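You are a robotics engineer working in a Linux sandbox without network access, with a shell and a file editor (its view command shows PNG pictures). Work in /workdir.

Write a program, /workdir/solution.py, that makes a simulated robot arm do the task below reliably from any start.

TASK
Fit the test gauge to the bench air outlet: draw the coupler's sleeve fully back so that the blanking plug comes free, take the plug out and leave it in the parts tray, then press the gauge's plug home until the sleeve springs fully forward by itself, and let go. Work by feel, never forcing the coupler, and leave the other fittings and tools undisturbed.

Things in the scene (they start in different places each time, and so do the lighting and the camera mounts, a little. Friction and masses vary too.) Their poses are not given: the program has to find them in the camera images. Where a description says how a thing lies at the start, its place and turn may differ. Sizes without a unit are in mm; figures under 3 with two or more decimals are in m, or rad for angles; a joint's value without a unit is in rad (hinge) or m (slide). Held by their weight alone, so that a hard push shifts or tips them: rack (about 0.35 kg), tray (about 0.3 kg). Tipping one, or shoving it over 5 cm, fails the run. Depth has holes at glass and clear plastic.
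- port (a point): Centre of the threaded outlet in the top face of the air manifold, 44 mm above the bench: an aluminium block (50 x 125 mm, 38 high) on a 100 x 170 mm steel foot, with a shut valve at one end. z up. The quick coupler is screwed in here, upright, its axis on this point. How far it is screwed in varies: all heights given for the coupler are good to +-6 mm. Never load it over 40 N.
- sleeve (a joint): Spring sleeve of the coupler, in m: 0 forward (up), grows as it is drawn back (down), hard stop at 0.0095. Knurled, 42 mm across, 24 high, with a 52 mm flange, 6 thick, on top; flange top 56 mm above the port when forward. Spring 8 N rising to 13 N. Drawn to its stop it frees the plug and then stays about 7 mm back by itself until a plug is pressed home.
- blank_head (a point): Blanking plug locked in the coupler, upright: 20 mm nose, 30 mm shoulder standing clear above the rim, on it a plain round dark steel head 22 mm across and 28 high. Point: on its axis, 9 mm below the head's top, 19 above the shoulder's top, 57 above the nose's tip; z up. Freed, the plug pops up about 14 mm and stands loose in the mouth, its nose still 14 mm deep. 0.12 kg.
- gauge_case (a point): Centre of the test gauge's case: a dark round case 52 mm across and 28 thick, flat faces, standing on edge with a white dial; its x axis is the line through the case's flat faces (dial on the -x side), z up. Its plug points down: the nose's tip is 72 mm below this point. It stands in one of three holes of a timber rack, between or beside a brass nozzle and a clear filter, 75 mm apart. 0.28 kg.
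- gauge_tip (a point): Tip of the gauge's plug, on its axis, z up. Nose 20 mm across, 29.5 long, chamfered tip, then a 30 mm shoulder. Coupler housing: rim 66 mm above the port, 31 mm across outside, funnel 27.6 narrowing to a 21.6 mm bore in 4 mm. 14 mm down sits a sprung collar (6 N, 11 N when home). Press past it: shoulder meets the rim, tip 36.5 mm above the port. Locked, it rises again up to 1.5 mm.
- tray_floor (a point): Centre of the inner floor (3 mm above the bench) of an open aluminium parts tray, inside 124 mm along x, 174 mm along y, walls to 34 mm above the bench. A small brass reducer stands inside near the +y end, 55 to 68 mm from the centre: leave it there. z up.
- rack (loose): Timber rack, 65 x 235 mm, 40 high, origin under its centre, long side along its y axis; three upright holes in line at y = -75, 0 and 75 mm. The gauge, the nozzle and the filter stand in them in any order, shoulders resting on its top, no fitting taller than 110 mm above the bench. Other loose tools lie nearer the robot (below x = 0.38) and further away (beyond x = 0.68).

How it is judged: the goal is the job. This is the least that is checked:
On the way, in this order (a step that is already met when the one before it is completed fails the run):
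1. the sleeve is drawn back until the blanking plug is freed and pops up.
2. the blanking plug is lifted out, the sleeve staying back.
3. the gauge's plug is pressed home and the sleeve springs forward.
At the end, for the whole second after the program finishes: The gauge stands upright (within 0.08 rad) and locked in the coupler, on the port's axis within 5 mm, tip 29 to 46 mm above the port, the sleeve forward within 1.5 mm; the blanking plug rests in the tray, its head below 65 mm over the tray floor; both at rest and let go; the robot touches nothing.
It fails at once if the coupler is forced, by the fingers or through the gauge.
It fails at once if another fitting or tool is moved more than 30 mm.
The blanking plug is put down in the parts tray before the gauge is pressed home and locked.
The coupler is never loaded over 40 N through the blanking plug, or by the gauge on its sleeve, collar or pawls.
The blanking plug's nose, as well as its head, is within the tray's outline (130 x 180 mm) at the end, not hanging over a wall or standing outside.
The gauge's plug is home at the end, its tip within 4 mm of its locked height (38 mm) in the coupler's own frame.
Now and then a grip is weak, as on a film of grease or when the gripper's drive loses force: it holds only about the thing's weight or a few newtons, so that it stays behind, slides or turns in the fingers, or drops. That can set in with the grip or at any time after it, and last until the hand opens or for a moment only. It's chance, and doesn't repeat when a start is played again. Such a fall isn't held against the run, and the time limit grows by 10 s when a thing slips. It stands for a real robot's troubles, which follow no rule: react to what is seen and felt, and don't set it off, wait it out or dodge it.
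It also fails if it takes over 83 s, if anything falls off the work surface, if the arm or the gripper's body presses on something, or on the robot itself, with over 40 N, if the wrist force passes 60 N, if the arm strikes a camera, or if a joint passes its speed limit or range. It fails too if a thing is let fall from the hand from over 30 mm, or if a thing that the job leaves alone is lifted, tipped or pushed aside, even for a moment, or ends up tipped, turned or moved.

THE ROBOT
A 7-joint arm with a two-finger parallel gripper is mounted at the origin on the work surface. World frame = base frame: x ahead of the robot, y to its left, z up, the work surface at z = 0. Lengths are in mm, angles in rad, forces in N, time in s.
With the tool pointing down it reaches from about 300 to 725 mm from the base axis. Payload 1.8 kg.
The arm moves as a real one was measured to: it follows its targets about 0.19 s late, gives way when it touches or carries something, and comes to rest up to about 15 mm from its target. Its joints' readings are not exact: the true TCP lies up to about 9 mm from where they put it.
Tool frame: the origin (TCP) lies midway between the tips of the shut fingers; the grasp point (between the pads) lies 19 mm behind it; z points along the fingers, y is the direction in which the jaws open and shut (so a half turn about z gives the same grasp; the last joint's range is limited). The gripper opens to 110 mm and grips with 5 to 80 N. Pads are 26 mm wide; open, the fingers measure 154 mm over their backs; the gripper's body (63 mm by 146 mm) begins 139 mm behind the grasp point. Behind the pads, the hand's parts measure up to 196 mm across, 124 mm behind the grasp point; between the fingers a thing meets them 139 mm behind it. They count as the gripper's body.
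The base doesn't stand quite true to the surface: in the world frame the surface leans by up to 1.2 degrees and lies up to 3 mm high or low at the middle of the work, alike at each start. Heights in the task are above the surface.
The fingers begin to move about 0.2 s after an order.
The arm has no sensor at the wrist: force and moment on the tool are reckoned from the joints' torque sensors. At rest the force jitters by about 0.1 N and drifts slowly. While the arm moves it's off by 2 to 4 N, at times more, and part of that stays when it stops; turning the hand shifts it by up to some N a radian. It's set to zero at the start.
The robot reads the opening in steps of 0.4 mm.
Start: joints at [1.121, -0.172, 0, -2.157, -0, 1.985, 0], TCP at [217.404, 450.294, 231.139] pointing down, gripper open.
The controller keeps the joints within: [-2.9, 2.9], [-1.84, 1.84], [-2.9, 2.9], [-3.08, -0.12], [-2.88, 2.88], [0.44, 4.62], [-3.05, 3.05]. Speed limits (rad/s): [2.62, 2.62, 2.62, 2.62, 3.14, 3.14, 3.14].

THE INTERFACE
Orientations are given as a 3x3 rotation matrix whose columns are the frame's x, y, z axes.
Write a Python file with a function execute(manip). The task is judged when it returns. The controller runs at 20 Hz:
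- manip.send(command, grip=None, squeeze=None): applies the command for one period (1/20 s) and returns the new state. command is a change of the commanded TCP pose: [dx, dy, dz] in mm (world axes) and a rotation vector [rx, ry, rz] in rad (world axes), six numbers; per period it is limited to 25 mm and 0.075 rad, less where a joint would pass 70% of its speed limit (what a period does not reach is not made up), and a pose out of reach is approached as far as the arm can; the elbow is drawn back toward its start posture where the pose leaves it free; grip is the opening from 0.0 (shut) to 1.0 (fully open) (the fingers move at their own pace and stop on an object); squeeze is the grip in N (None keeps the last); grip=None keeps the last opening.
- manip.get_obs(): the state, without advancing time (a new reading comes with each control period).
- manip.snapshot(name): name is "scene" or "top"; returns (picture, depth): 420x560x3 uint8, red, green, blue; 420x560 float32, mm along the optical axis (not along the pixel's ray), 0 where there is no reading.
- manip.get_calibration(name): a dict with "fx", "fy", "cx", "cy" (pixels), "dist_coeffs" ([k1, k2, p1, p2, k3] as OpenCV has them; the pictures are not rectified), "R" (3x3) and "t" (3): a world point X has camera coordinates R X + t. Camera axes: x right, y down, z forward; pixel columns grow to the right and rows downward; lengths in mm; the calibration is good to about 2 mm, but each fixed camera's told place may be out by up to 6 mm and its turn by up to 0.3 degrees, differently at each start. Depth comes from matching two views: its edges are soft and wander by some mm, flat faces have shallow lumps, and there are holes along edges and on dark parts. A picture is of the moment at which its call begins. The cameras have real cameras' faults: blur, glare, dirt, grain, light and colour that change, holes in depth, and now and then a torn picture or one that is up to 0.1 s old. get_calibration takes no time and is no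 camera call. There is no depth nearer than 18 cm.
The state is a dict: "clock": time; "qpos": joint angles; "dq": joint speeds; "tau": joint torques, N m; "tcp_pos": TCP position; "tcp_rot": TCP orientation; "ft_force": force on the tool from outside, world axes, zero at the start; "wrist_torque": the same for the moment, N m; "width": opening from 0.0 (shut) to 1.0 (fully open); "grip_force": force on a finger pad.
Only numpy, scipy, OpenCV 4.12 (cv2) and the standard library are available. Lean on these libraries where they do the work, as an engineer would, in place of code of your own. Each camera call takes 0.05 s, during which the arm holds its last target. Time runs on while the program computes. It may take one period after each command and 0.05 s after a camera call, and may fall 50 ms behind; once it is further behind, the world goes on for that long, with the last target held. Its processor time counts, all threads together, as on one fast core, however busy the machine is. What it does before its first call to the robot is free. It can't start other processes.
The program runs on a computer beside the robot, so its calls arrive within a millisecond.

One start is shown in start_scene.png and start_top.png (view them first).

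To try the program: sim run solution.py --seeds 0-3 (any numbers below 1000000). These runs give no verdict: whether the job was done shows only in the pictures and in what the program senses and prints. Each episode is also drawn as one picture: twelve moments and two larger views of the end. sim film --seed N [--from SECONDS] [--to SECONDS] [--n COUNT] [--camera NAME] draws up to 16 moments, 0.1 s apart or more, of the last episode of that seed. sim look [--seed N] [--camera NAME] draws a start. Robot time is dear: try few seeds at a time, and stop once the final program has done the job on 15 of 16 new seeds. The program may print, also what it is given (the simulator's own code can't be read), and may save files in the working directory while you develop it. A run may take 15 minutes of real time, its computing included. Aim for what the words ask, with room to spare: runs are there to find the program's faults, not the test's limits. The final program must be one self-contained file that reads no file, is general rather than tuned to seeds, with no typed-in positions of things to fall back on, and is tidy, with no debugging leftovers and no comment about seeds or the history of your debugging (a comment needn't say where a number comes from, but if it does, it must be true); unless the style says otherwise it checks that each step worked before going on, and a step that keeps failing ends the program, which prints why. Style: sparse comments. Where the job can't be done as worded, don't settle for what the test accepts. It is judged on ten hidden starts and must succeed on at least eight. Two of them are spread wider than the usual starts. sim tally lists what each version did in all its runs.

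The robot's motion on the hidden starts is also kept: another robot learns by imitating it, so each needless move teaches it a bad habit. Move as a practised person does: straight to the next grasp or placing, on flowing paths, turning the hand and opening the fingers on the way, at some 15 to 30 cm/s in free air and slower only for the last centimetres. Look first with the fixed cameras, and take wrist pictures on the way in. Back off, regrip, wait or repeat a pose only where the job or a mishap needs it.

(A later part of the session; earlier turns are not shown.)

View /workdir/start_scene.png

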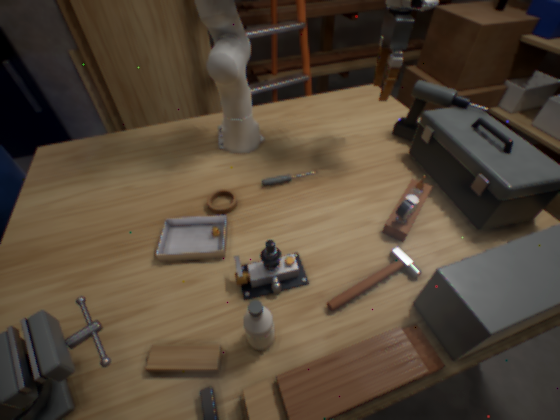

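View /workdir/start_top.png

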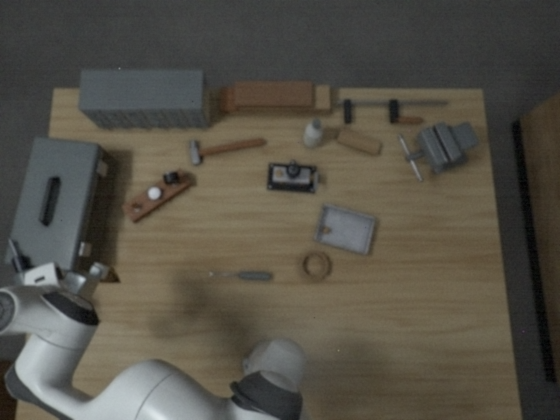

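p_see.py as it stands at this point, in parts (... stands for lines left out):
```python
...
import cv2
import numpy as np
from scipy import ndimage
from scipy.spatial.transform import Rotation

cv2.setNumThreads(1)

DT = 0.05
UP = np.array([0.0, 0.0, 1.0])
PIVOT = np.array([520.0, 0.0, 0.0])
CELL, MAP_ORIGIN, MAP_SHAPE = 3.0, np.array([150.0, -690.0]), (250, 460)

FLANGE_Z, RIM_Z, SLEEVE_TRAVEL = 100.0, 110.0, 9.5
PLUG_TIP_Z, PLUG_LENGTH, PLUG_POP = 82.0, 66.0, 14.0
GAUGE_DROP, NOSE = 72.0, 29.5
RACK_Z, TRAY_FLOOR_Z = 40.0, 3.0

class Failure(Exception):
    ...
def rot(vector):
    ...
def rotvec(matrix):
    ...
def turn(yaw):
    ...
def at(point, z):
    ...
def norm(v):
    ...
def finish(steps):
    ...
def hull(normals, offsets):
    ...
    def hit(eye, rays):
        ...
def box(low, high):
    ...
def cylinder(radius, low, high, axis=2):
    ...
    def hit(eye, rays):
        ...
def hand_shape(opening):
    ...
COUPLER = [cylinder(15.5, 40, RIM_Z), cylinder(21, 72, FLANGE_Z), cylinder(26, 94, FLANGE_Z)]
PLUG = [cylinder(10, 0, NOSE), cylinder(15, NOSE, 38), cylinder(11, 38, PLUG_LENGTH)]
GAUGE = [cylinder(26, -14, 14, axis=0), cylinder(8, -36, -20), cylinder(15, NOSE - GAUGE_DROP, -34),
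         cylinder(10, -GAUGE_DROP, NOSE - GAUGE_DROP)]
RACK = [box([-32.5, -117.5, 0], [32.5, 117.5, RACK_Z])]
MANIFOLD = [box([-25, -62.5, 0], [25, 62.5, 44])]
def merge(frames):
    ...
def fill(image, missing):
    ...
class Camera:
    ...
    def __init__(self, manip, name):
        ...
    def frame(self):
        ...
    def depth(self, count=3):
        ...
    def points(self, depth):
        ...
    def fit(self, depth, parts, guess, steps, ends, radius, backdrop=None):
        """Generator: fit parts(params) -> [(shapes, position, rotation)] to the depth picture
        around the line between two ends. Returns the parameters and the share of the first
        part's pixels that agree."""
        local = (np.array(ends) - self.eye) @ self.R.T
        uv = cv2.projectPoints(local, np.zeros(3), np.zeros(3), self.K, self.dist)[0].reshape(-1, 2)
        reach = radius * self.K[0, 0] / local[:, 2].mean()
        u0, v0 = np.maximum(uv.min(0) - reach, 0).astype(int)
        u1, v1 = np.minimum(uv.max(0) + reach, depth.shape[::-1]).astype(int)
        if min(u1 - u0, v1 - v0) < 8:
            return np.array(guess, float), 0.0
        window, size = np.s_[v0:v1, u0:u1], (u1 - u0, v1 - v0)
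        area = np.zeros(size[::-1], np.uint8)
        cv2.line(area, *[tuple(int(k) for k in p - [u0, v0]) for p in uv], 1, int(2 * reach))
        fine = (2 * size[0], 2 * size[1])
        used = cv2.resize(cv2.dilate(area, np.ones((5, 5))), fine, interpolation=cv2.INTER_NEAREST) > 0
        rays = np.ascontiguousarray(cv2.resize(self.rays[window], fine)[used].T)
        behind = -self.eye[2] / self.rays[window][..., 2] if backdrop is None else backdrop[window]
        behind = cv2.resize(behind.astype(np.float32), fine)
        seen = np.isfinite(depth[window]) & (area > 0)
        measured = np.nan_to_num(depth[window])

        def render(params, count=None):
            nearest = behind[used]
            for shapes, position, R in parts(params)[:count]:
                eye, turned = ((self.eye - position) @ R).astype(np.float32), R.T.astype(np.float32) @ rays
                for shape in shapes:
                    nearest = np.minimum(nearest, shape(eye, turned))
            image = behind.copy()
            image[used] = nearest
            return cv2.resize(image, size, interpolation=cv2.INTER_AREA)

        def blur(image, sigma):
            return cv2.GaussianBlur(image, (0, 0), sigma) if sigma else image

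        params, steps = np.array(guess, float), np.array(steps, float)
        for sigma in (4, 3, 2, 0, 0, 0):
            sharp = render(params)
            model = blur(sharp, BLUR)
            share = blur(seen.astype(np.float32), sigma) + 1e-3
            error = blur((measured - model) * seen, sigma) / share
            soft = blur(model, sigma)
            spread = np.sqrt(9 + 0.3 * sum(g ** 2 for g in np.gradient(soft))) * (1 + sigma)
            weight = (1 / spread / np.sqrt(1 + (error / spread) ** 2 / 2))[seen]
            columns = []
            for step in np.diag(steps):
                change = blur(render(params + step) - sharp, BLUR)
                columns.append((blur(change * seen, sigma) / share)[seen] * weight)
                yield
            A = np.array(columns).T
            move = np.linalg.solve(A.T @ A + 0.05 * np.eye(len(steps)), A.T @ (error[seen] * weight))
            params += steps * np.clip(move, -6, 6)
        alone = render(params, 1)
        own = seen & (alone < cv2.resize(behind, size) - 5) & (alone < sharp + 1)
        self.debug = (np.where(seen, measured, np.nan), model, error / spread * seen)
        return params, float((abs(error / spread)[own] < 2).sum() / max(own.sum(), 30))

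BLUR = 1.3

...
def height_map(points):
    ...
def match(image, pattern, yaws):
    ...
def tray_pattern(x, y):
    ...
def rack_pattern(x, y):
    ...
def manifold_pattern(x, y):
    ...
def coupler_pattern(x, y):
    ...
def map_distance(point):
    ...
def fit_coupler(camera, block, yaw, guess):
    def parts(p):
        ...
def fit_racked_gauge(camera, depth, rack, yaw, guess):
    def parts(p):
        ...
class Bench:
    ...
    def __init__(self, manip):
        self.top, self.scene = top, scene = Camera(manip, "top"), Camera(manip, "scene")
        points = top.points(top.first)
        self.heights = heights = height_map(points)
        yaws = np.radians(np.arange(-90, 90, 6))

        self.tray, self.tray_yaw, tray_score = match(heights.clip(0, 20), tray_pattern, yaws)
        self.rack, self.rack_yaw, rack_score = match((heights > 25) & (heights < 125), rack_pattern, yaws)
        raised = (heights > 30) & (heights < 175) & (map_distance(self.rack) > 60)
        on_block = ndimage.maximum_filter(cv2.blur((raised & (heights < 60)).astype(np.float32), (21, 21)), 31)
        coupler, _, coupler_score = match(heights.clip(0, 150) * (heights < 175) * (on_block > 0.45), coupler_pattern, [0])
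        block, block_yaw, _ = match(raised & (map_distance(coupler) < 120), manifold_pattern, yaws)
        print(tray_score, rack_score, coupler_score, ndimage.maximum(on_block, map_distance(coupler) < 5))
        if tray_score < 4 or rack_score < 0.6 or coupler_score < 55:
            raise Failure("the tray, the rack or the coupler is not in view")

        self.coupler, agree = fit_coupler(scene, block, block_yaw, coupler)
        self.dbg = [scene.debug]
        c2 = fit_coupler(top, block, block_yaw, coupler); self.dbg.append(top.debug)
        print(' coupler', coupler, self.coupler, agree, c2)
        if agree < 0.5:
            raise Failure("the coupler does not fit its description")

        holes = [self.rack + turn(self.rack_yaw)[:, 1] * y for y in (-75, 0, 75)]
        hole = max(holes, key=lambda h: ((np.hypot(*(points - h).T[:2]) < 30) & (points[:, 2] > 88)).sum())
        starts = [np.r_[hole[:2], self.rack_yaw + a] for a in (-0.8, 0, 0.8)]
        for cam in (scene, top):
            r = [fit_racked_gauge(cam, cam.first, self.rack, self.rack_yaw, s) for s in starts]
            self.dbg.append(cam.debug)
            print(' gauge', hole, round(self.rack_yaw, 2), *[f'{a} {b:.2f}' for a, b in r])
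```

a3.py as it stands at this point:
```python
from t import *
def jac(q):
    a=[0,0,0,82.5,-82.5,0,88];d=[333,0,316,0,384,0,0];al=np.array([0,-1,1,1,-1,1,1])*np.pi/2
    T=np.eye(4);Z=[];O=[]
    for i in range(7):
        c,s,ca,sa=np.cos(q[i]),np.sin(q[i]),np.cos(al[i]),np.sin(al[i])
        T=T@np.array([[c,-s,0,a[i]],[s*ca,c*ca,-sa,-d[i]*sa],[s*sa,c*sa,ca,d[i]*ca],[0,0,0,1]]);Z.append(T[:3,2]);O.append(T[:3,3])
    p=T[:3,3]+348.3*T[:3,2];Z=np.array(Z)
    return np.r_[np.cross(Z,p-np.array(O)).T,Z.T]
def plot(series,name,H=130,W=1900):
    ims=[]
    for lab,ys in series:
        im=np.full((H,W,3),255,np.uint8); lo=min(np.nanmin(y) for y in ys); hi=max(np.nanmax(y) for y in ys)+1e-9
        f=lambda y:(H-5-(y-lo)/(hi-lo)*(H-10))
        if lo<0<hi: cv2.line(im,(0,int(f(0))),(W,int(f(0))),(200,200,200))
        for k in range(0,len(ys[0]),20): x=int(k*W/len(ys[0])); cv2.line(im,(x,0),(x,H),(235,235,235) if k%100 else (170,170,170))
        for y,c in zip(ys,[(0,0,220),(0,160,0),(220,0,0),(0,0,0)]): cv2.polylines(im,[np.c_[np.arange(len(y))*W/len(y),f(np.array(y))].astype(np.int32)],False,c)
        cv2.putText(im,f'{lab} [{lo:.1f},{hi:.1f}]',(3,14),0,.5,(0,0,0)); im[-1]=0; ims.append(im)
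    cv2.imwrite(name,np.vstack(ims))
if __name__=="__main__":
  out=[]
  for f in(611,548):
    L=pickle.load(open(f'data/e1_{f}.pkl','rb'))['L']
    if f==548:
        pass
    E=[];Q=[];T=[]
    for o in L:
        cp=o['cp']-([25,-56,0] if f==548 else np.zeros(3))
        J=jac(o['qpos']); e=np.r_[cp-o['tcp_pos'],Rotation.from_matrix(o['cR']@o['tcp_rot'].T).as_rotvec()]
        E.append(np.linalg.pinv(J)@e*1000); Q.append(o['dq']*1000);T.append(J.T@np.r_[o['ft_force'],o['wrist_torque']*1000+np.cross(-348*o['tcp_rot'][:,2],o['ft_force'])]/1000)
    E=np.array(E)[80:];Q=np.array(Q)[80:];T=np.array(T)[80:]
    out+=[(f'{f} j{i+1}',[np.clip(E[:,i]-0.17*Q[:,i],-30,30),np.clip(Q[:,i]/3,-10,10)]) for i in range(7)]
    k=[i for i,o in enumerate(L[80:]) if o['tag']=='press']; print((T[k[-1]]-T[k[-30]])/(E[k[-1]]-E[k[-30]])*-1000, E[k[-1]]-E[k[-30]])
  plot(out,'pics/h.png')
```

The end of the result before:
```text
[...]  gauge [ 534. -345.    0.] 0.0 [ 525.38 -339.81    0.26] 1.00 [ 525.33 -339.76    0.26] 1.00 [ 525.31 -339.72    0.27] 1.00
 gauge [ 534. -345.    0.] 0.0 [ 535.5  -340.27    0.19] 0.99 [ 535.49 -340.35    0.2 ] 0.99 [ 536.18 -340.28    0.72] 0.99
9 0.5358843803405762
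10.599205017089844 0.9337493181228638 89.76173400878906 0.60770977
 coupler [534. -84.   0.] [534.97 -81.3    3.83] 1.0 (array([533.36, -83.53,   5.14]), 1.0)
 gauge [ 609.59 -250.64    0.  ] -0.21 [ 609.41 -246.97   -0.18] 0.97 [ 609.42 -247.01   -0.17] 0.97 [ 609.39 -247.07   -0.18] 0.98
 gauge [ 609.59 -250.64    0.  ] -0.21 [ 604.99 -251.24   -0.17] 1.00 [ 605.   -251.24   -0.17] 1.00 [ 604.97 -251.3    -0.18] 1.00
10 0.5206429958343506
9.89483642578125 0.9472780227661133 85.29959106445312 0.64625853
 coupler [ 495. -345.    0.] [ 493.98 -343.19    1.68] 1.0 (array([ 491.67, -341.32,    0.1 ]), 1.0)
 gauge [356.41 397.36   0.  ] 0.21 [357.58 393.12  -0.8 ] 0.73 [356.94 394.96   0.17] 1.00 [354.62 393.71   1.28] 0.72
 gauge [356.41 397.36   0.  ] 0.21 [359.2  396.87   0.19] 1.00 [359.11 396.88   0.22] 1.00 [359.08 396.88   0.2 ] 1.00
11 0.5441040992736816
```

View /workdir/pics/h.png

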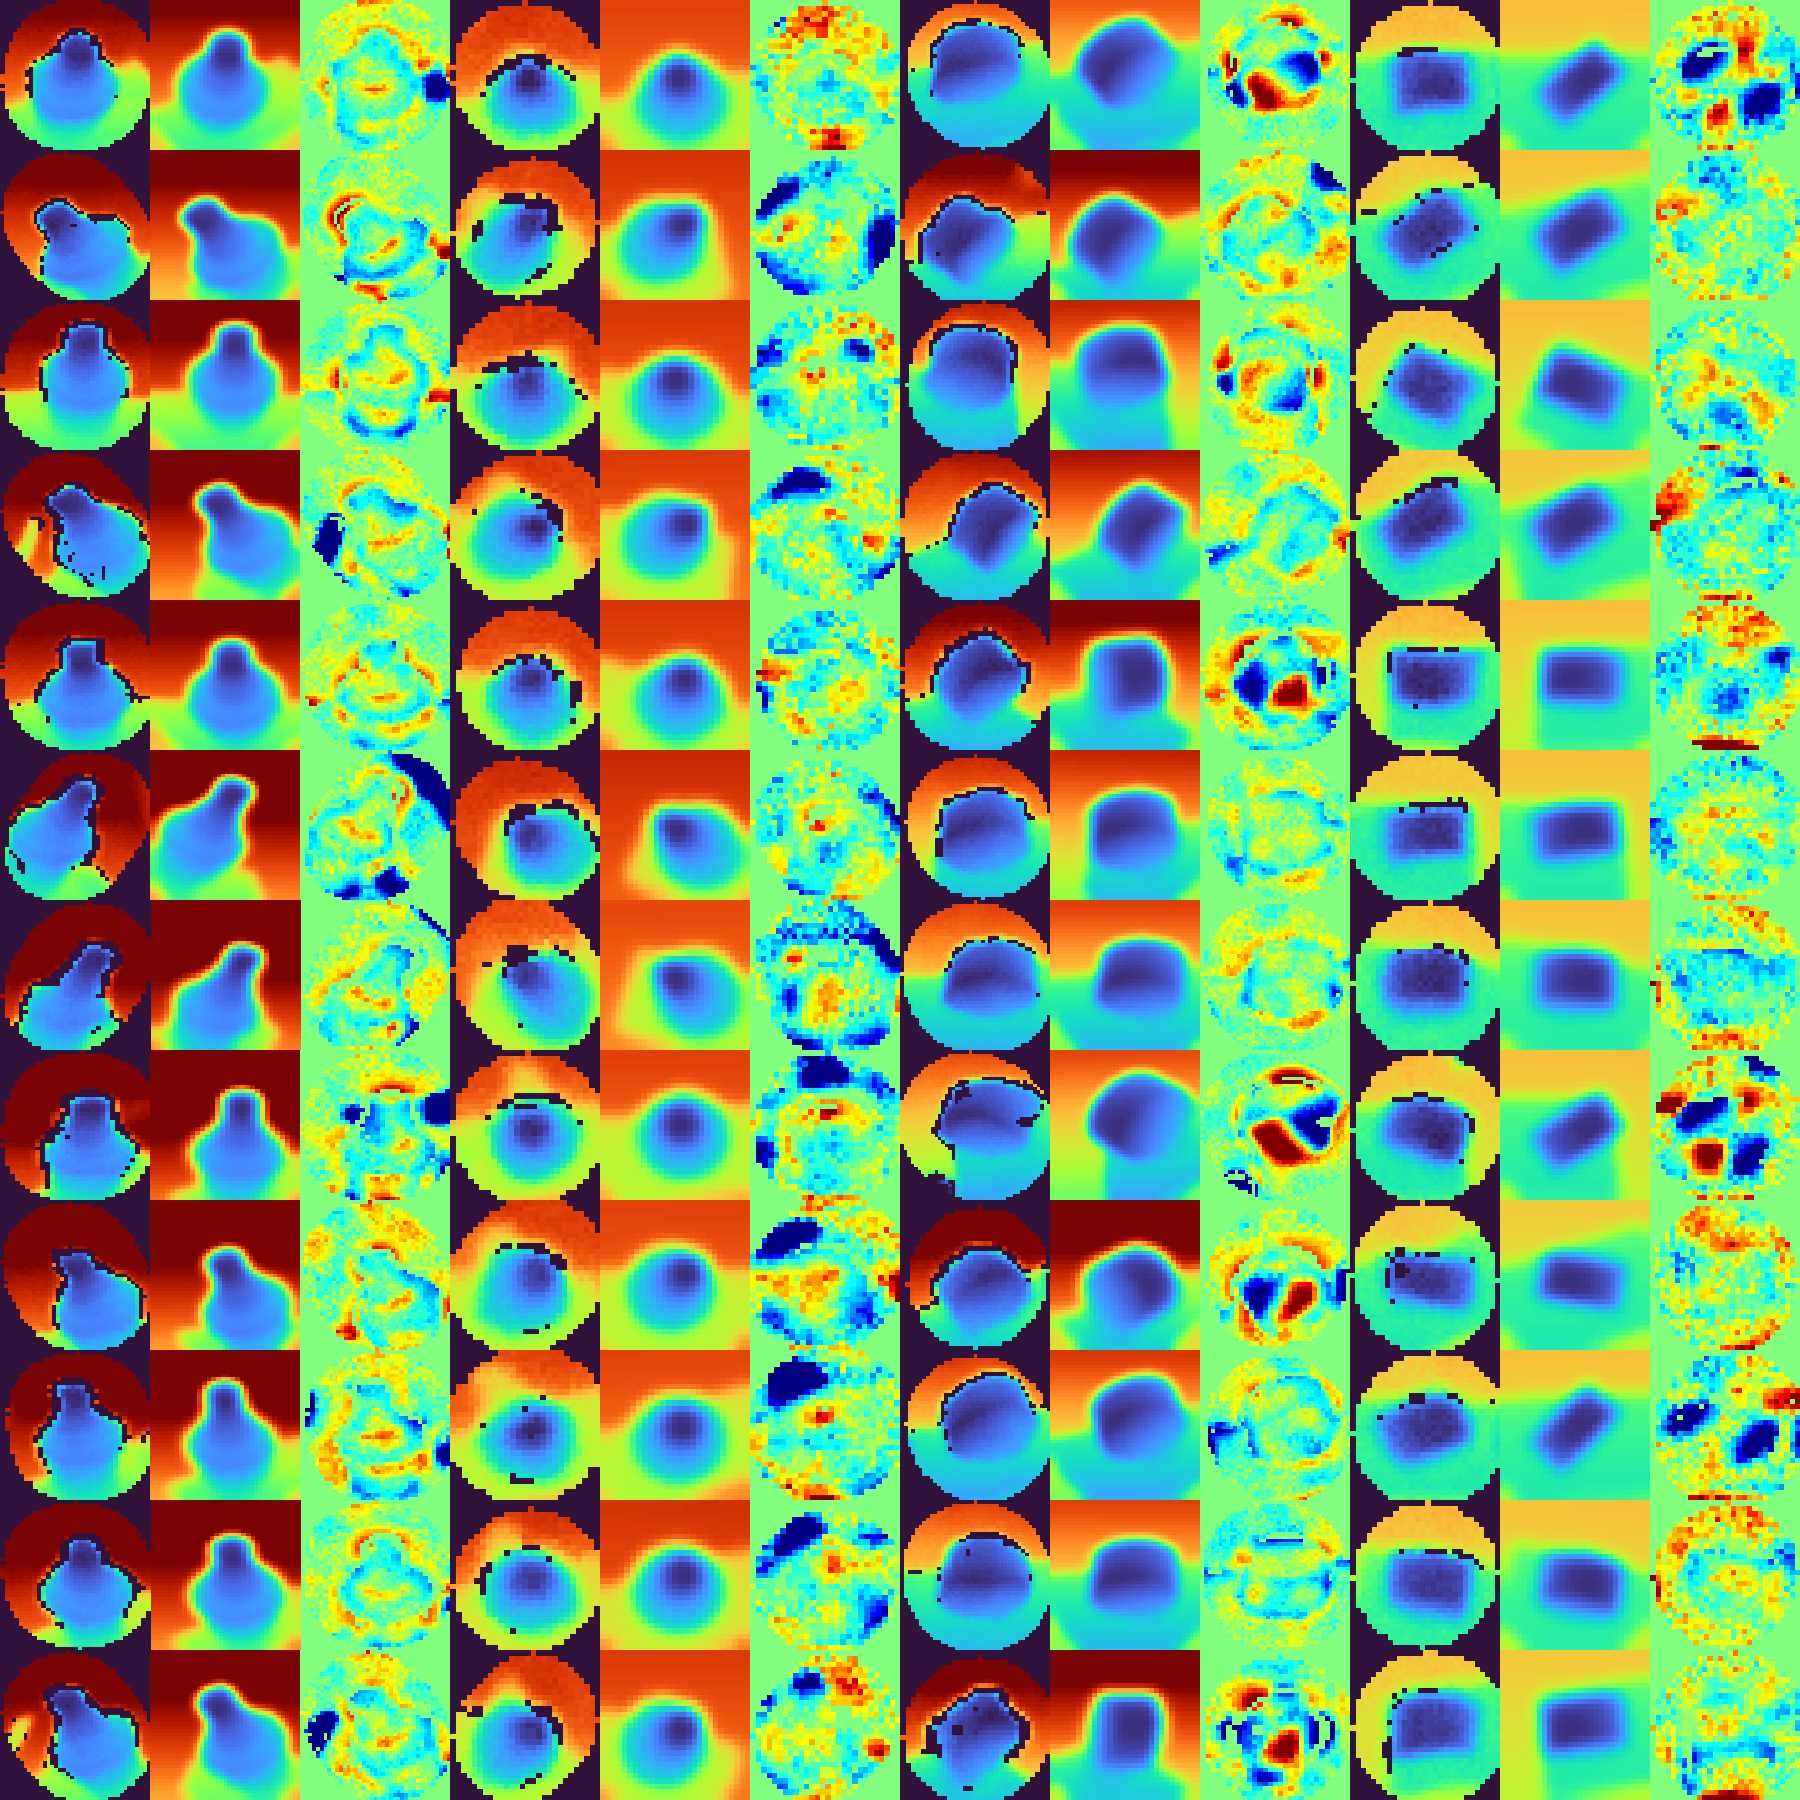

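```bash
cd /workdir; python3 - <<'E'
s=open('p_see.py').read()
s=s.replace('''                columns.append((blur(change * seen, sigma) / share)[seen] * weight)
                yield
''','''                columns.append((blur(change * seen, sigma) / share)[seen] * weight)
''').replace('''            params += steps * np.clip(move, -6, 6)
''','''            params += steps * np.clip(move, -6, 6)
            yield
''').replace('''float((abs(error / spread)[own] < 2).sum() / max(own.sum(), 30))

BLUR = 1.3
''','''float((1 / (1 + (error / spread)[own] ** 2 / 4)).sum() / max(own.sum(), 30))
''').replace('''Returns the parameters and the share of the first
        part's pixels that agree.''','''Returns the parameters and how well the first part
        agrees (0 to 1).''').replace("CELL, MAP_ORIGIN","BLUR = 1.2  # softness of the depth pictures, px\nCELL, MAP_ORIGIN")
s=s[:s.index("        print(tray_score")]+'''        if tray_score < 4 or rack_score < 0.6 or coupler_score < 55:
            raise Failure("the tray, the rack or the coupler is not in view")

        from_top, _ = fit_coupler(top, block, block_yaw, coupler)
        self.coupler, agreement = fit_coupler(scene, block, block_yaw, from_top)
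        if agreement < 0.6:
            raise Failure("the coupler does not fit its description")
        self.shift = at(self.coupler - from_top, 0)
        self.tray = self.tray + self.shift
        self.find_gauge(top.first, scene.first)

        self.heights[map_distance(self.coupler) < 35] = RIM_Z + 6
        for hole in self.holes():
            self.heights[map_distance(hole) < 25] = 110
        self.heights = ndimage.maximum_filter(self.heights, 29)

    def holes(self):
        return [self.rack + turn(self.rack_yaw)[:, 1] * y for y in (-75, 0, 75)]

    def find_gauge(self, top_depth, scene_depth):
        points = self.top.points(top_depth)
        tall = points[(points[:, 2] > 88) & (points[:, 2] < 125)]
        hole = max(self.holes(), key=lambda h: (np.hypot(*(tall - h).T[:2]) < 30).sum())
        fits = [fit_racked_gauge(self.top, top_depth, self.rack, self.rack_yaw, np.r_[hole[:2], self.rack_yaw + a])
                for a in (-1, 0, 1)]
        coarse, _ = max(fits, key=lambda f: f[1])
        fine, agreement = fit_racked_gauge(self.scene, scene_depth, self.rack + self.shift, self.rack_yaw,
                                           coarse + self.shift)
        LOG('gauge', coarse, fine, agreement)
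        if agreement < 0.6:
            raise Failure("the gauge is not seen in the rack")
        self.gauge, self.gauge_yaw = at(fine, RACK_Z + GAUGE_DROP - NOSE), (fine[2] + coarse[2]) / 2

    def height_at(self, points):
        index = np.rint((points[:, :2] - MAP_ORIGIN) / CELL).astype(int).clip(0, np.array(MAP_SHAPE) - 1)
        return self.heights[tuple(index.T)]

'''
open('p_see.py','w').write(s)
E
cat > p_arm.py <<'E'

# ---------------------------------------------------------------- the arm

LAG = 0.18
STICTION = np.array([6, 7, 6, 8, 9, 14, 7]) * 1e-3  # target lead that frees each joint, rad
WRIST_TO_TIP = 0.35  # m
LINKS = [(0, 333, 0), (0, 0, -1), (0, 316, 1), (82.5, 0, 1), (-82.5, 384, -1), (0, 0, 1), (88, 0, 1)]


def jacobian(q, tcp):
    R, origin, columns = np.eye(3), np.zeros(3), []
    for (a, d, twist), angle in zip(LINKS, q):
        origin = origin + a * R[:, 0]
        R = R @ rot([twist * np.pi / 2, 0, 0]) @ turn(angle)
        origin = origin + d * R[:, 2]
        columns.append(np.r_[np.cross(R[:, 2], tcp - origin), R[:, 2]])
    return np.array(columns).T


def pointing_down(jaw_yaw):
    return turn(jaw_yaw) @ np.array([[0, 1, 0], [1, 0, 0], [0, 0, -1.0]])


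def line(a, b):
    return np.linspace(a, b, max(int(norm(b - a)), 2))


def arc(a, b, height):
    """Leaves a upward and comes down on b."""
    t = np.linspace(0, 1, 400)[:, None]
    return (1 - t) ** 3 * a + 3 * t * (1 - t) * ((1 - t) * at(a, height) + t * at(b, height)) + t ** 3 * b


def limited(v, size):
    return v * min(1.0, size / max(norm(v), 1e-9))


class Arm:
    """Servo on the measured pose, with a lateral give for work in holes."""

    def __init__(self, manip, lean):
        self.manip, self.level = manip, rot(lean)
        self.offset, self.seen_offset = np.zeros(3), np.zeros(3)  # camera's minus joints' idea of the TCP
        self.loads, self.zero = [], np.zeros(3)
        self.read(manip.get_obs())
        self.goal, self.goal_R = self.pos, self.R
        self.sent, self.sent_R = self.pos, self.R
        self.trim, self.lead, self.drift = np.zeros(6), np.zeros(6), np.zeros(3)
        self.past = [(self.clock, self.pos, self.R)]
        self.speed = self.lag_error = 0.0
        self.opening = self.opening_goal = 110.0
        self.finger_speed, self.squeeze = 150.0, 20.0
        self.task = None

    def read(self, obs):
        self.obs, self.clock = obs, obs["clock"]
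        self.raw = self.level @ (obs["tcp_pos"] - PIVOT) + PIVOT
        self.pos, self.R = self.raw + self.offset, self.level @ obs["tcp_rot"]
        self.width = 110 * obs["width"]
        # The moment about the wrist is a far steadier measure of side load than the force.
        mx, my, _ = obs["wrist_torque"]
        self.loads = self.loads[-5:] + [np.array([-my / WRIST_TO_TIP, mx / WRIST_TO_TIP, obs["ft_force"][2]])]
        self.force = self.loads[-1] - self.zero

    def tare(self):
        self.zero = np.mean(self.loads, axis=0)
        self.force = self.loads[-1] - self.zero

    def fingers(self, opening, speed=150.0):
        self.opening_goal, self.finger_speed = opening, speed

    def step(self, goal=None, R=None, give=False, pushing=False):
        """One control period. give: yield to side loads; pushing: the height is not servoed."""
        if self.task and next(self.task, True):
            self.task = None
        self.goal = self.goal if goal is None else goal
        self.goal_R = self.goal_R if R is None else R
        self.offset = self.offset + limited(self.seen_offset - self.offset, 2.0)
        if give:
            side = at(self.force, 0)
            self.drift = self.drift + limited(4.0 * (side - limited(side, 0.8)), 15) * DT
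        target = self.goal + self.drift - self.offset

        times = [p[0] for p in self.past]
        k = np.interp(self.clock - LAG, times, range(len(times)))
        (_, p0, R0), (_, p1, R1) = self.past[int(k)], self.past[min(int(k) + 1, len(times) - 1)]
        due, due_R = p0 + (k % 1) * (p1 - p0), rot((k % 1) * rotvec(R1 @ R0.T)) @ R0
        error = np.r_[limited(due - self.raw, 12), 0.5 * limited(rotvec(due_R @ self.R.T), 0.03)]
        if pushing:
            error[2] = 0
        self.lag_error = error[2]
        self.trim = np.clip(self.trim + 2.5 * DT * error, *np.outer([-1, 1], [40] * 3 + [0.08] * 3))

        _, last, last_R = self.past[-1]
        velocity = np.r_[target - last, rotvec(self.goal_R @ last_R.T)] / DT
        self.speed = norm(velocity[:3])
        J = jacobian(self.obs["qpos"], self.obs["tcp_pos"])
        scale = np.array([1, 1, 1, 300, 300, 300])
        Js = J * scale[:, None]
        rates = Js.T @ np.linalg.solve(Js @ Js.T + 100 * np.eye(6), scale * (velocity + 4 * error))
        self.lead += 0.5 * (J @ (STICTION * np.tanh(rates / 0.015)) - self.lead)

        extra = self.trim + self.lead + 0.4 * error
        move = limited(target + extra[:3] - self.sent, 24)
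        spin = limited(rotvec(rot(extra[3:]) @ self.goal_R @ self.sent_R.T), 0.07)
        self.sent, self.sent_R = self.sent + move, rot(spin) @ self.sent_R
        self.opening += np.clip(self.opening_goal - self.opening, -self.finger_speed * DT, self.finger_speed * DT)
        self.read(self.manip.send(np.r_[move @ self.level, spin @ self.level],
                                  grip=self.opening / 110, squeeze=self.squeeze))
        self.past = self.past[-8:] + [(self.clock, target, self.goal_R)]

    def rest(self, seconds, **mode):
        for _ in range(round(seconds / DT)):
            self.step(**mode)

    def stay(self):
        """Take the present place as the goal, without a jump in the command."""
        self.trim[:3] += self.goal + self.drift - self.pos
        self.goal, self.drift = self.pos, np.zeros(3)
        self.past = [(self.clock, self.raw, self.goal_R)]

    def settle(self, tolerance=1.0, seconds=1.5):
        for _ in range(round(seconds / DT)):
            if not self.task and norm(self.goal + self.drift - self.raw - self.seen_offset) < tolerance:
                break
            self.step()

    def follow(self, legs, R=None, turn_leg=0, end_speed=0.0):
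        """Generator of (leg, goal, rotation) along legs = [(points, speed)]. The hand turns during one leg."""
        points = np.vstack([p for p, _ in legs])
        leg = np.concatenate([np.full(len(p), i) for i, (p, _) in enumerate(legs)])
        keep = np.r_[True, np.linalg.norm(np.diff(points, axis=0), axis=1) > 1e-3]
        points, leg = points[keep], leg[keep]
        if len(points) < 3:
            return
        ds = np.linalg.norm(np.diff(points, axis=0), axis=1)
        s = np.r_[0, np.cumsum(ds)]
        start_R = self.goal_R
        spin = np.zeros(3) if R is None else rotvec(R @ start_R.T)
        if R is not None:
            # The last joint must turn the way that stays within its range.
            azimuth = np.arctan2(points[[0, -1], 1], points[[0, -1], 0])
            if abs(self.obs["qpos"][6] + azimuth[1] - azimuth[0] - spin[2]) > np.pi and norm(spin) > 1:
                spin = spin * (1 - 2 * np.pi / norm(spin))
        s0, s1 = s[leg == turn_leg][[0, -1]] if (leg == turn_leg).any() else (0, s[-1])
        v = np.array([speed for _, speed in legs], float)[leg]
        v[leg == turn_leg] = np.minimum(v[leg == turn_leg], max(s1 - s0, 5) * 0.75 / max(norm(spin), 1e-6))
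        bend = np.linalg.norm(np.diff(np.diff(points, axis=0) / ds[:, None], axis=0), axis=1) / ds[1:]
        v[1:-1] = np.minimum(v[1:-1], np.sqrt(600 / (bend + 1e-9)).clip(40))
        v[0], v[-1] = min(self.speed, v[0]), end_speed
        for i in range(1, len(v)):
            v[i] = min(v[i], np.sqrt(v[i - 1] ** 2 + 2 * 550 * ds[i - 1]))
        for i in range(len(v) - 2, -1, -1):
            v[i] = min(v[i], np.sqrt(v[i + 1] ** 2 + 2 * 450 * ds[i]))
        t = np.r_[0, np.cumsum(2 * ds / (v[1:] + v[:-1] + 1e-6))]
        for now in np.linspace(0, t[-1], max(round(t[-1] / DT), 1) + 1)[1:]:
            along = np.interp(now, t, s)
            u = np.clip((along - s0) / max(s1 - s0, 1e-6), 0, 1)
            goal = np.array([np.interp(along, s, axis) for axis in points.T])
            yield leg[min(np.searchsorted(s, along), len(s) - 1)], goal, rot(spin * u * u * (3 - 2 * u)) @ start_R

    def go(self, place, speed, R=None, end_speed=0.0):
        for _, goal, rotation in self.follow([(line(self.goal, place), speed)], R, end_speed=end_speed):
            self.step(goal, rotation)

    def push(self, speed, **mode):
        self.step(self.goal - UP * speed * DT, pushing=True, **mode)

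    def ease(self, until, **mode):
        """Take the load off a contact."""
        for _ in range(40):
            if self.force[2] < until or self.goal[2] > self.pos[2] + 8:
                break
            self.push(-np.clip(8 * (self.force[2] - until), 25, 120), **mode)
        self.stay()

E
cat > p_job.py <<'E'

# ---------------------------------------------------------------- the job

CRUISE = 280.0
PLUG_HANG = 42.0  # from the TCP down to the tip of the held plug
GAUGE_BITE = 12.0  # from the case's centre down to the TCP


class Job:
    def __init__(self, manip):
        self.bench = bench = Bench(manip)
        self.arm = Arm(manip, (bench.top.lean + bench.scene.lean) / 2)
        self.coupler = bench.coupler.copy()
        # With the jaws along the camera's line of sight, the camera sees what they cannot feel.
        sight = bench.scene.eye - self.coupler
        self.coupler_yaw = np.arctan2(sight[1], sight[0])
        self.coupler_offset = np.zeros(3)
        self.sighted = False

    def hand_pose(self, place, yaw, slack):
        """Hand rotation with the jaws along yaw (within slack), the least turn that the last joint allows."""
        arm, options = self.arm, []
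        for candidate in yaw + np.pi * np.arange(-2, 3):
            joint = np.arctan2(place[1], place[0]) - candidate - np.pi / 2
            excess = joint - np.clip(joint, -2.8, 2.8)
            if abs(excess) <= slack:
                options.append((abs(joint - arm.obs["qpos"][6]), candidate + excess))
        return pointing_down(min(options)[1])

    def transit(self, clear_z, above, hang):
        """Legs up to clear_z and in an arc over the things on the bench to a point above the next place."""
        arm = self.arm
        start = at(arm.goal, max(clear_z, arm.goal[2]))
        rise = min(30, norm(at(above - start, 0)) / 4)
        for height in max(start[2], above[2]) + rise + np.arange(0, 100, 10):
            path = arc(start, above, height)
            open_air = path[(np.hypot(*(path - start).T[:2]) > 50) & (np.hypot(*(path - above).T[:2]) > 50)]
            if np.all(open_air[:, 2] - hang > np.minimum(self.bench.height_at(open_air), 170) + 25):
                break
        return [(line(arm.goal, start), 180), (path, CRUISE)]

    def sight_hand(self):
        """Generator: find the hand in the scene camera and correct the arm's idea of its place."""
        arm, camera = self.arm, self.bench.scene
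        for _ in range(3):
            raw, R, shape = arm.raw, arm.R, hand_shape(arm.width)
            found, agreement = yield from camera.fit(
                camera.frame(), lambda p: [(shape, raw + p, R)], arm.offset, [1.5] * 3,
                [arm.pos - 20 * R[:, 2], arm.pos - 150 * R[:, 2]], 55, camera.backdrop)
            LOG('hand', found, agreement, arm.offset)
            if agreement > 0.55 and norm(found) < 30:
                arm.seen_offset, self.sighted = found, True
                return

    def come_down(self, legs, R, look, end_speed=0.0, watch=None):
        """Follow legs whose last one is upright, looking at the hand as it enters that one."""
        arm, looking = self.arm, False
        top = legs[-1][0][0]
        self.sighted = False
        for leg, goal, rotation in arm.follow(legs, R, len(legs) - 2, end_speed):
            arm.step(goal, rotation)
            if watch:
                watch(leg)
            if leg == len(legs) - 1 and not looking and arm.pos[2] < top[2] - 1:
                arm.task, looking = look, True
        if not looking:
            arm.task = look
        while arm.task:
            arm.step()

    def grasp(self, size, squeeze):
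        arm = self.arm
        arm.tare()
        arm.squeeze = squeeze
        arm.fingers(0, 70)
        firm = 0
        for _ in range(40):
            arm.step(give=True)
            firm += arm.obs["grip_force"] > 0.7 * squeeze or arm.opening == 0
            if firm >= 4 and (norm(arm.force[:2]) < 1.5 or firm >= 14):
                break
        arm.fingers(0, 1000)
        LOG('grasp', arm.width, arm.obs['grip_force'], arm.pos, arm.drift, arm.force)
        return abs(arm.width - size) < 8

    def draw_sleeve(self):
        arm = self.arm
        flange = self.coupler + UP * FLANGE_Z
        above, near = flange + 90 * UP, flange + 14 * UP
        arm.fingers(64)
        t = np.linspace(0, 1, 400)[:, None]
        corner = at(above, max(arm.goal[2], above[2]) + 15)
        path = (1 - t) ** 2 * arm.goal + 2 * t * (1 - t) * corner + t ** 2 * above

        def narrow(_):
            if self.sighted and arm.pos[2] < flange[2] + 48:
                arm.fingers(41, 80)
        self.come_down([(path, CRUISE), (line(above, near), 70)], self.hand_pose(flange, self.coupler_yaw, 0.5),
                       self.sight_hand(), 35, narrow)
        if not self.sighted:
            raise Failure("the hand is not seen above the coupler")
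        arm.tare()
        LOG('near', arm.pos - flange, arm.width)
        touch = None
        while arm.force[2] < 21:
            arm.push(35 if touch is None else 45)
            if touch is None and arm.force[2] > 5:
                touch = arm.pos[2]
            if arm.pos[2] < flange[2] - SLEEVE_TRAVEL - 14:
                raise Failure("missed")
        stop = arm.pos[2]
        LOG('sleeve', touch - flange[2], stop - flange[2], arm.force, arm.pos - flange)
        arm.ease(4)
        LOG('eased', arm.pos - flange, arm.force)
        error = flange[2] - SLEEVE_TRAVEL - 2 - stop
        arm.seen_offset = arm.seen_offset + UP * error

    def take_plug(self):
        arm = self.arm
        tip = self.coupler + UP * (PLUG_TIP_Z + PLUG_POP)
        arm.go(tip + UP * PLUG_HANG, 120)
        arm.settle(1.5, 0.6)
        self.grasp(22, 25)
        self.coupler_offset = arm.seen_offset
        LOG('felt', (arm.pos - tip) @ arm.R)

    def lay_plug(self):
        arm, bench = self.arm, self.bench
        spot = at(bench.tray - 18 * turn(bench.tray_yaw)[:, 1], TRAY_FLOOR_Z + PLUG_HANG)
        out = arm.goal + 20 * UP
        legs = [(line(arm.goal, out), 60)]
        goal, arm.goal = arm.goal, out
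        legs += self.transit(out[2] + 8, spot + 55 * UP, PLUG_HANG) + [(line(spot + 55 * UP, spot + 15 * UP), 110)]
        arm.goal = goal
        R = self.hand_pose(spot, np.arctan2(arm.R[1, 1], arm.R[0, 1]), 1.0)
        for leg, goal, rotation in arm.follow(legs, R, 2, 25):
            arm.step(goal, rotation, give=leg == 0)
        arm.tare()
        while arm.force[2] < 3.5 and arm.pos[2] > spot[2] - 20:
            arm.step(arm.goal - UP * 25 * DT)
        LOG('tray', arm.pos - spot, arm.force, arm.width)
        arm.ease(2.5)
        arm.fingers(56, 100)
        arm.rest(0.4)

    def take_gauge(self):
        arm, bench = self.arm, self.bench
        grip = bench.gauge - GAUGE_BITE * UP
        above = grip + 90 * UP
        legs = self.transit(arm.goal[2] + 35, above, 0) + [(line(above, grip), 80)]
        self.come_down(legs, self.hand_pose(grip, bench.gauge_yaw, 0.12), self.sight_hand())
        arm.settle(1.2, 0.8)
        LOG('at gauge', arm.pos - grip)
        self.grasp(28, 50)

    def sight_gauge(self):
        arm, camera = self.arm, self.bench.scene
        raw, R, shape = arm.raw, arm.R, hand_shape(28)
        upright = np.column_stack([R[:, 1], R[:, 0], -R[:, 2]])

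        def parts(p):
            return [(GAUGE, raw + p[:3] + R @ [p[3], 0, p[4]], rot(p[5] * R[:, 1]) @ upright), (shape, raw + p[:3], R)]
        found, agreement = yield from camera.fit(
            camera.frame(), parts, np.r_[arm.offset, 0, -GAUGE_BITE, 0], [1.5] * 5 + [0.04],
            [arm.pos + 45 * R[:, 2], arm.pos - 110 * R[:, 2]], 45, self.bench.empty)
        LOG('held', found, agreement, arm.offset, (found[:3] - arm.offset) @ R)
        tip = np.array([found[3], 0, found[4]]) + rot([0, found[5], 0]) @ [0, 0, GAUGE_DROP]
        self.tip = tip
        arm.seen_offset = at(found[:3] + R @ tip, arm.offset[2] - (tip[2] - GAUGE_DROP + GAUGE_BITE))
        LOG('tip', tip, arm.seen_offset)

    def fit_gauge(self):
        arm = self.arm
        hang = GAUGE_DROP - GAUGE_BITE
        rim = self.coupler + UP * (RIM_Z + hang)
        out = arm.goal + 34 * UP
        legs = [(line(arm.goal, out), 70)]
        goal, arm.goal = arm.goal, out
        legs += self.transit(112 + hang, rim + 65 * UP, hang) + [(line(rim + 65 * UP, rim + 8 * UP), 55)]
        arm.goal = goal
        R = self.hand_pose(rim, self.coupler_yaw, 0.5)
        self.bench.empty = self.bench.scene.backdrop
        for leg, goal, rotation in arm.follow(legs, R, 2, 20):
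            arm.step(goal, rotation, give=leg == 0)
            if leg == 2:
                arm.seen_offset = self.coupler_offset
                arm.drift = arm.drift * 0.8
            if leg == 3 and arm.pos[2] < rim[2] + 64 and not hasattr(self, 'l'):
                arm.task = self.l = self.sight_gauge()
        arm.tare()
        LOG('over rim', arm.pos - rim)
        while arm.force[2] < 20 and arm.pos[2] > rim[2] - 45:
            arm.push(20 if arm.pos[2] > rim[2] - 6 else 40, give=True)
        LOG('home', arm.pos - rim, arm.force, (arm.pos - rim) @ arm.R)
        arm.ease(0, give=True)
        LOG('eased', arm.pos - rim, arm.force)
        arm.fingers(60, 100)
        arm.rest(0.45)
        arm.go(arm.goal + 70 * UP, 150)
        arm.rest(0.3)


def execute(manip):
    try:
        job = Job(manip)
        job.draw_sleeve()
        job.take_plug()
        job.lay_plug()
        job.take_gauge()
        job.fit_gauge()
    except Failure as failure:
        print("Stopped:", failure)
E
python3 - <<'E'
s=open('/workdir/p_arm.py').read()
s=s.replace("if self.task and next(self.task, True):","if self.task and next(self.task, True):")
open('/workdir/p_arm.py','w').write(s)
E
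cat > p_dev.py <<'E'

import pickle, traceback
np.set_printoptions(precision=2, suppress=True, linewidth=160)
_G = {}
def LOG(*a):
    print('%.2f' % _G['m'].get_obs()['clock'], *[round(float(x), 2) if isinstance(x, (float, np.floating)) else x for x in a])
_execute, _step, _fit = execute, Arm.step, Camera.fit
def _s(self, *a, **k):
    _step(self, *a, **k)
    _G['L'].append(dict(self.obs, goal=self.goal + self.drift, pos=self.pos, sent=self.sent + self.offset, force=self.force, R=self.R, gR=self.goal_R, opening=self.opening))
Arm.step = _s
class _M:
    def __init__(s, m): s.m = m
    def __getattr__(s, n): return getattr(s.m, n)
    def snapshot(s, n):
        o = s.m.get_obs(); r = s.m.snapshot(n); _G['S'].append((n, o, r)); return r
def execute(m):
    _G.update(m=m, L=[], S=[])
    try: _execute(_M(m))
    except Exception: print(traceback.format_exc())
    cal = {n: m.get_calibration(n) for n in ('top', 'scene')}
    k = "%05d" % (abs(cal['top']["t"][0] * 1e4) % 1e5)
    pickle.dump(dict(L=_G['L'], S=_G['S'], cal=cal), open(f'/workdir/data/k{k}.pkl', 'wb'))
    print('KEY', k)
E
cat > run.sh <<'E'
cd /workdir; cat p_see.py p_arm.py p_job.py $2 p_dev.py > dev.py; sim run dev.py --seeds $1 > log.txt; cat log.txt >> alllog.txt; grep -v KEY log.txt
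python3 - <<'P'
import re,os
t=open('/workdir/log.txt').read()
for b in re.split(r'(?m)^(?=seed \d+:)',t):
    m=re.match(r'seed (\d+):.*?KEY (\d+)',b,re.S)
    if m: os.replace(f'/workdir/data/k{m[2]}.pkl',f'/workdir/data/r{m[1]}.pkl')
P
E
cat > pl.py <<'E'
import sys,pickle,numpy as np,cv2
from scipy.spatial.transform import Rotation as Ro
def plot(series,name,T,H=150,W=1800):
    ims=[]
    for lab,ys in series:
        im=np.full((H,W,3),255,np.uint8); lo=min(np.nanmin(y) for y in ys); hi=max(np.nanmax(y) for y in ys)+1e-9
        f=lambda y:(H-5-(y-lo)/(hi-lo)*(H-10)); X=lambda t:(t-T[0])/(T[-1]-T[0])*W
        if lo<0<hi: cv2.line(im,(0,int(f(0))),(W,int(f(0))),(170,170,170))
        for k in range(int(T[0])+1,int(T[-1])+1): cv2.line(im,(int(X(k)),0),(int(X(k)),H),(225,225,225)); cv2.putText(im,str(k),(int(X(k)),H-4),0,.35,(90,90,90))
        for y,c in zip(ys,[(0,0,220),(0,160,0),(220,0,0),(0,0,0)]): cv2.polylines(im,[np.c_[X(T),f(np.array(y))].astype(np.int32)],False,c)
        cv2.putText(im,f'{lab} [{lo:.1f},{hi:.1f}]',(3,14),0,.5,(0,0,0)); im[-1]=0; ims.append(im)
    cv2.imwrite(name,np.vstack(ims))
L=pickle.load(open(f'data/r{sys.argv[1]}.pkl','rb'))['L']
if len(sys.argv)>2: L=[o for o in L if float(sys.argv[2])<o['clock']<float(sys.argv[3])]
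g=lambda k:np.array([o[k] for o in L]); T=g('clock'); G=g('goal'); P=g('pos')
D=np.array([np.interp(T-.18,T,a) for a in G.T]).T
plot([('z',[G[:,2],P[:,2]]),('speed cmd/meas',[np.linalg.norm(np.gradient(g('sent'),T,axis=0),axis=1),np.linalg.norm(np.gradient(P,T,axis=0),axis=1)]),('err',np.clip(P-D,-6,6).T),('sent-goal',np.clip(g('sent')-G,-20,20).T),('rot err',np.clip([Ro.from_matrix(o['R']@o['gR'].T).as_rotvec()*1000 for o in L],-30,30).T),('force',g('force').T),('lat force',g('force').T[:2]),('raw F',g('ft_force').T),('width,open,grip',[g('width')*110,g('opening'),g('grip_force')])],'pics/p.png',T)
E
bash run.sh 2; python3 pl.py 2
```

View /workdir/pics/p.png

```text
seed 2: ran (7.02 s, 0.17 s of it while the program computed)
  peaks (forces smoothed over 0.04 s; joint_speed as a share of its limit): {'wrist_N': 7.23, 'joint_speed': 0.22}
  printed:
    0.67 gauge [618.41 265.35  -0.49] [611.74 265.21  -0.65] 0.94
    3.82 hand [ -4.37   7.53 -16.7 ] 0.5 [0. 0. 0.]
    4.17 hand [ -3.84   9.12 -25.71] 0.57 [0. 0. 0.]
    4.52 near [-2.61  4.41 14.1 ] 57.86
    Stopped: missed
seed 2 drawn, picture: /workdir/pics/film_17_2.png
1 run
```

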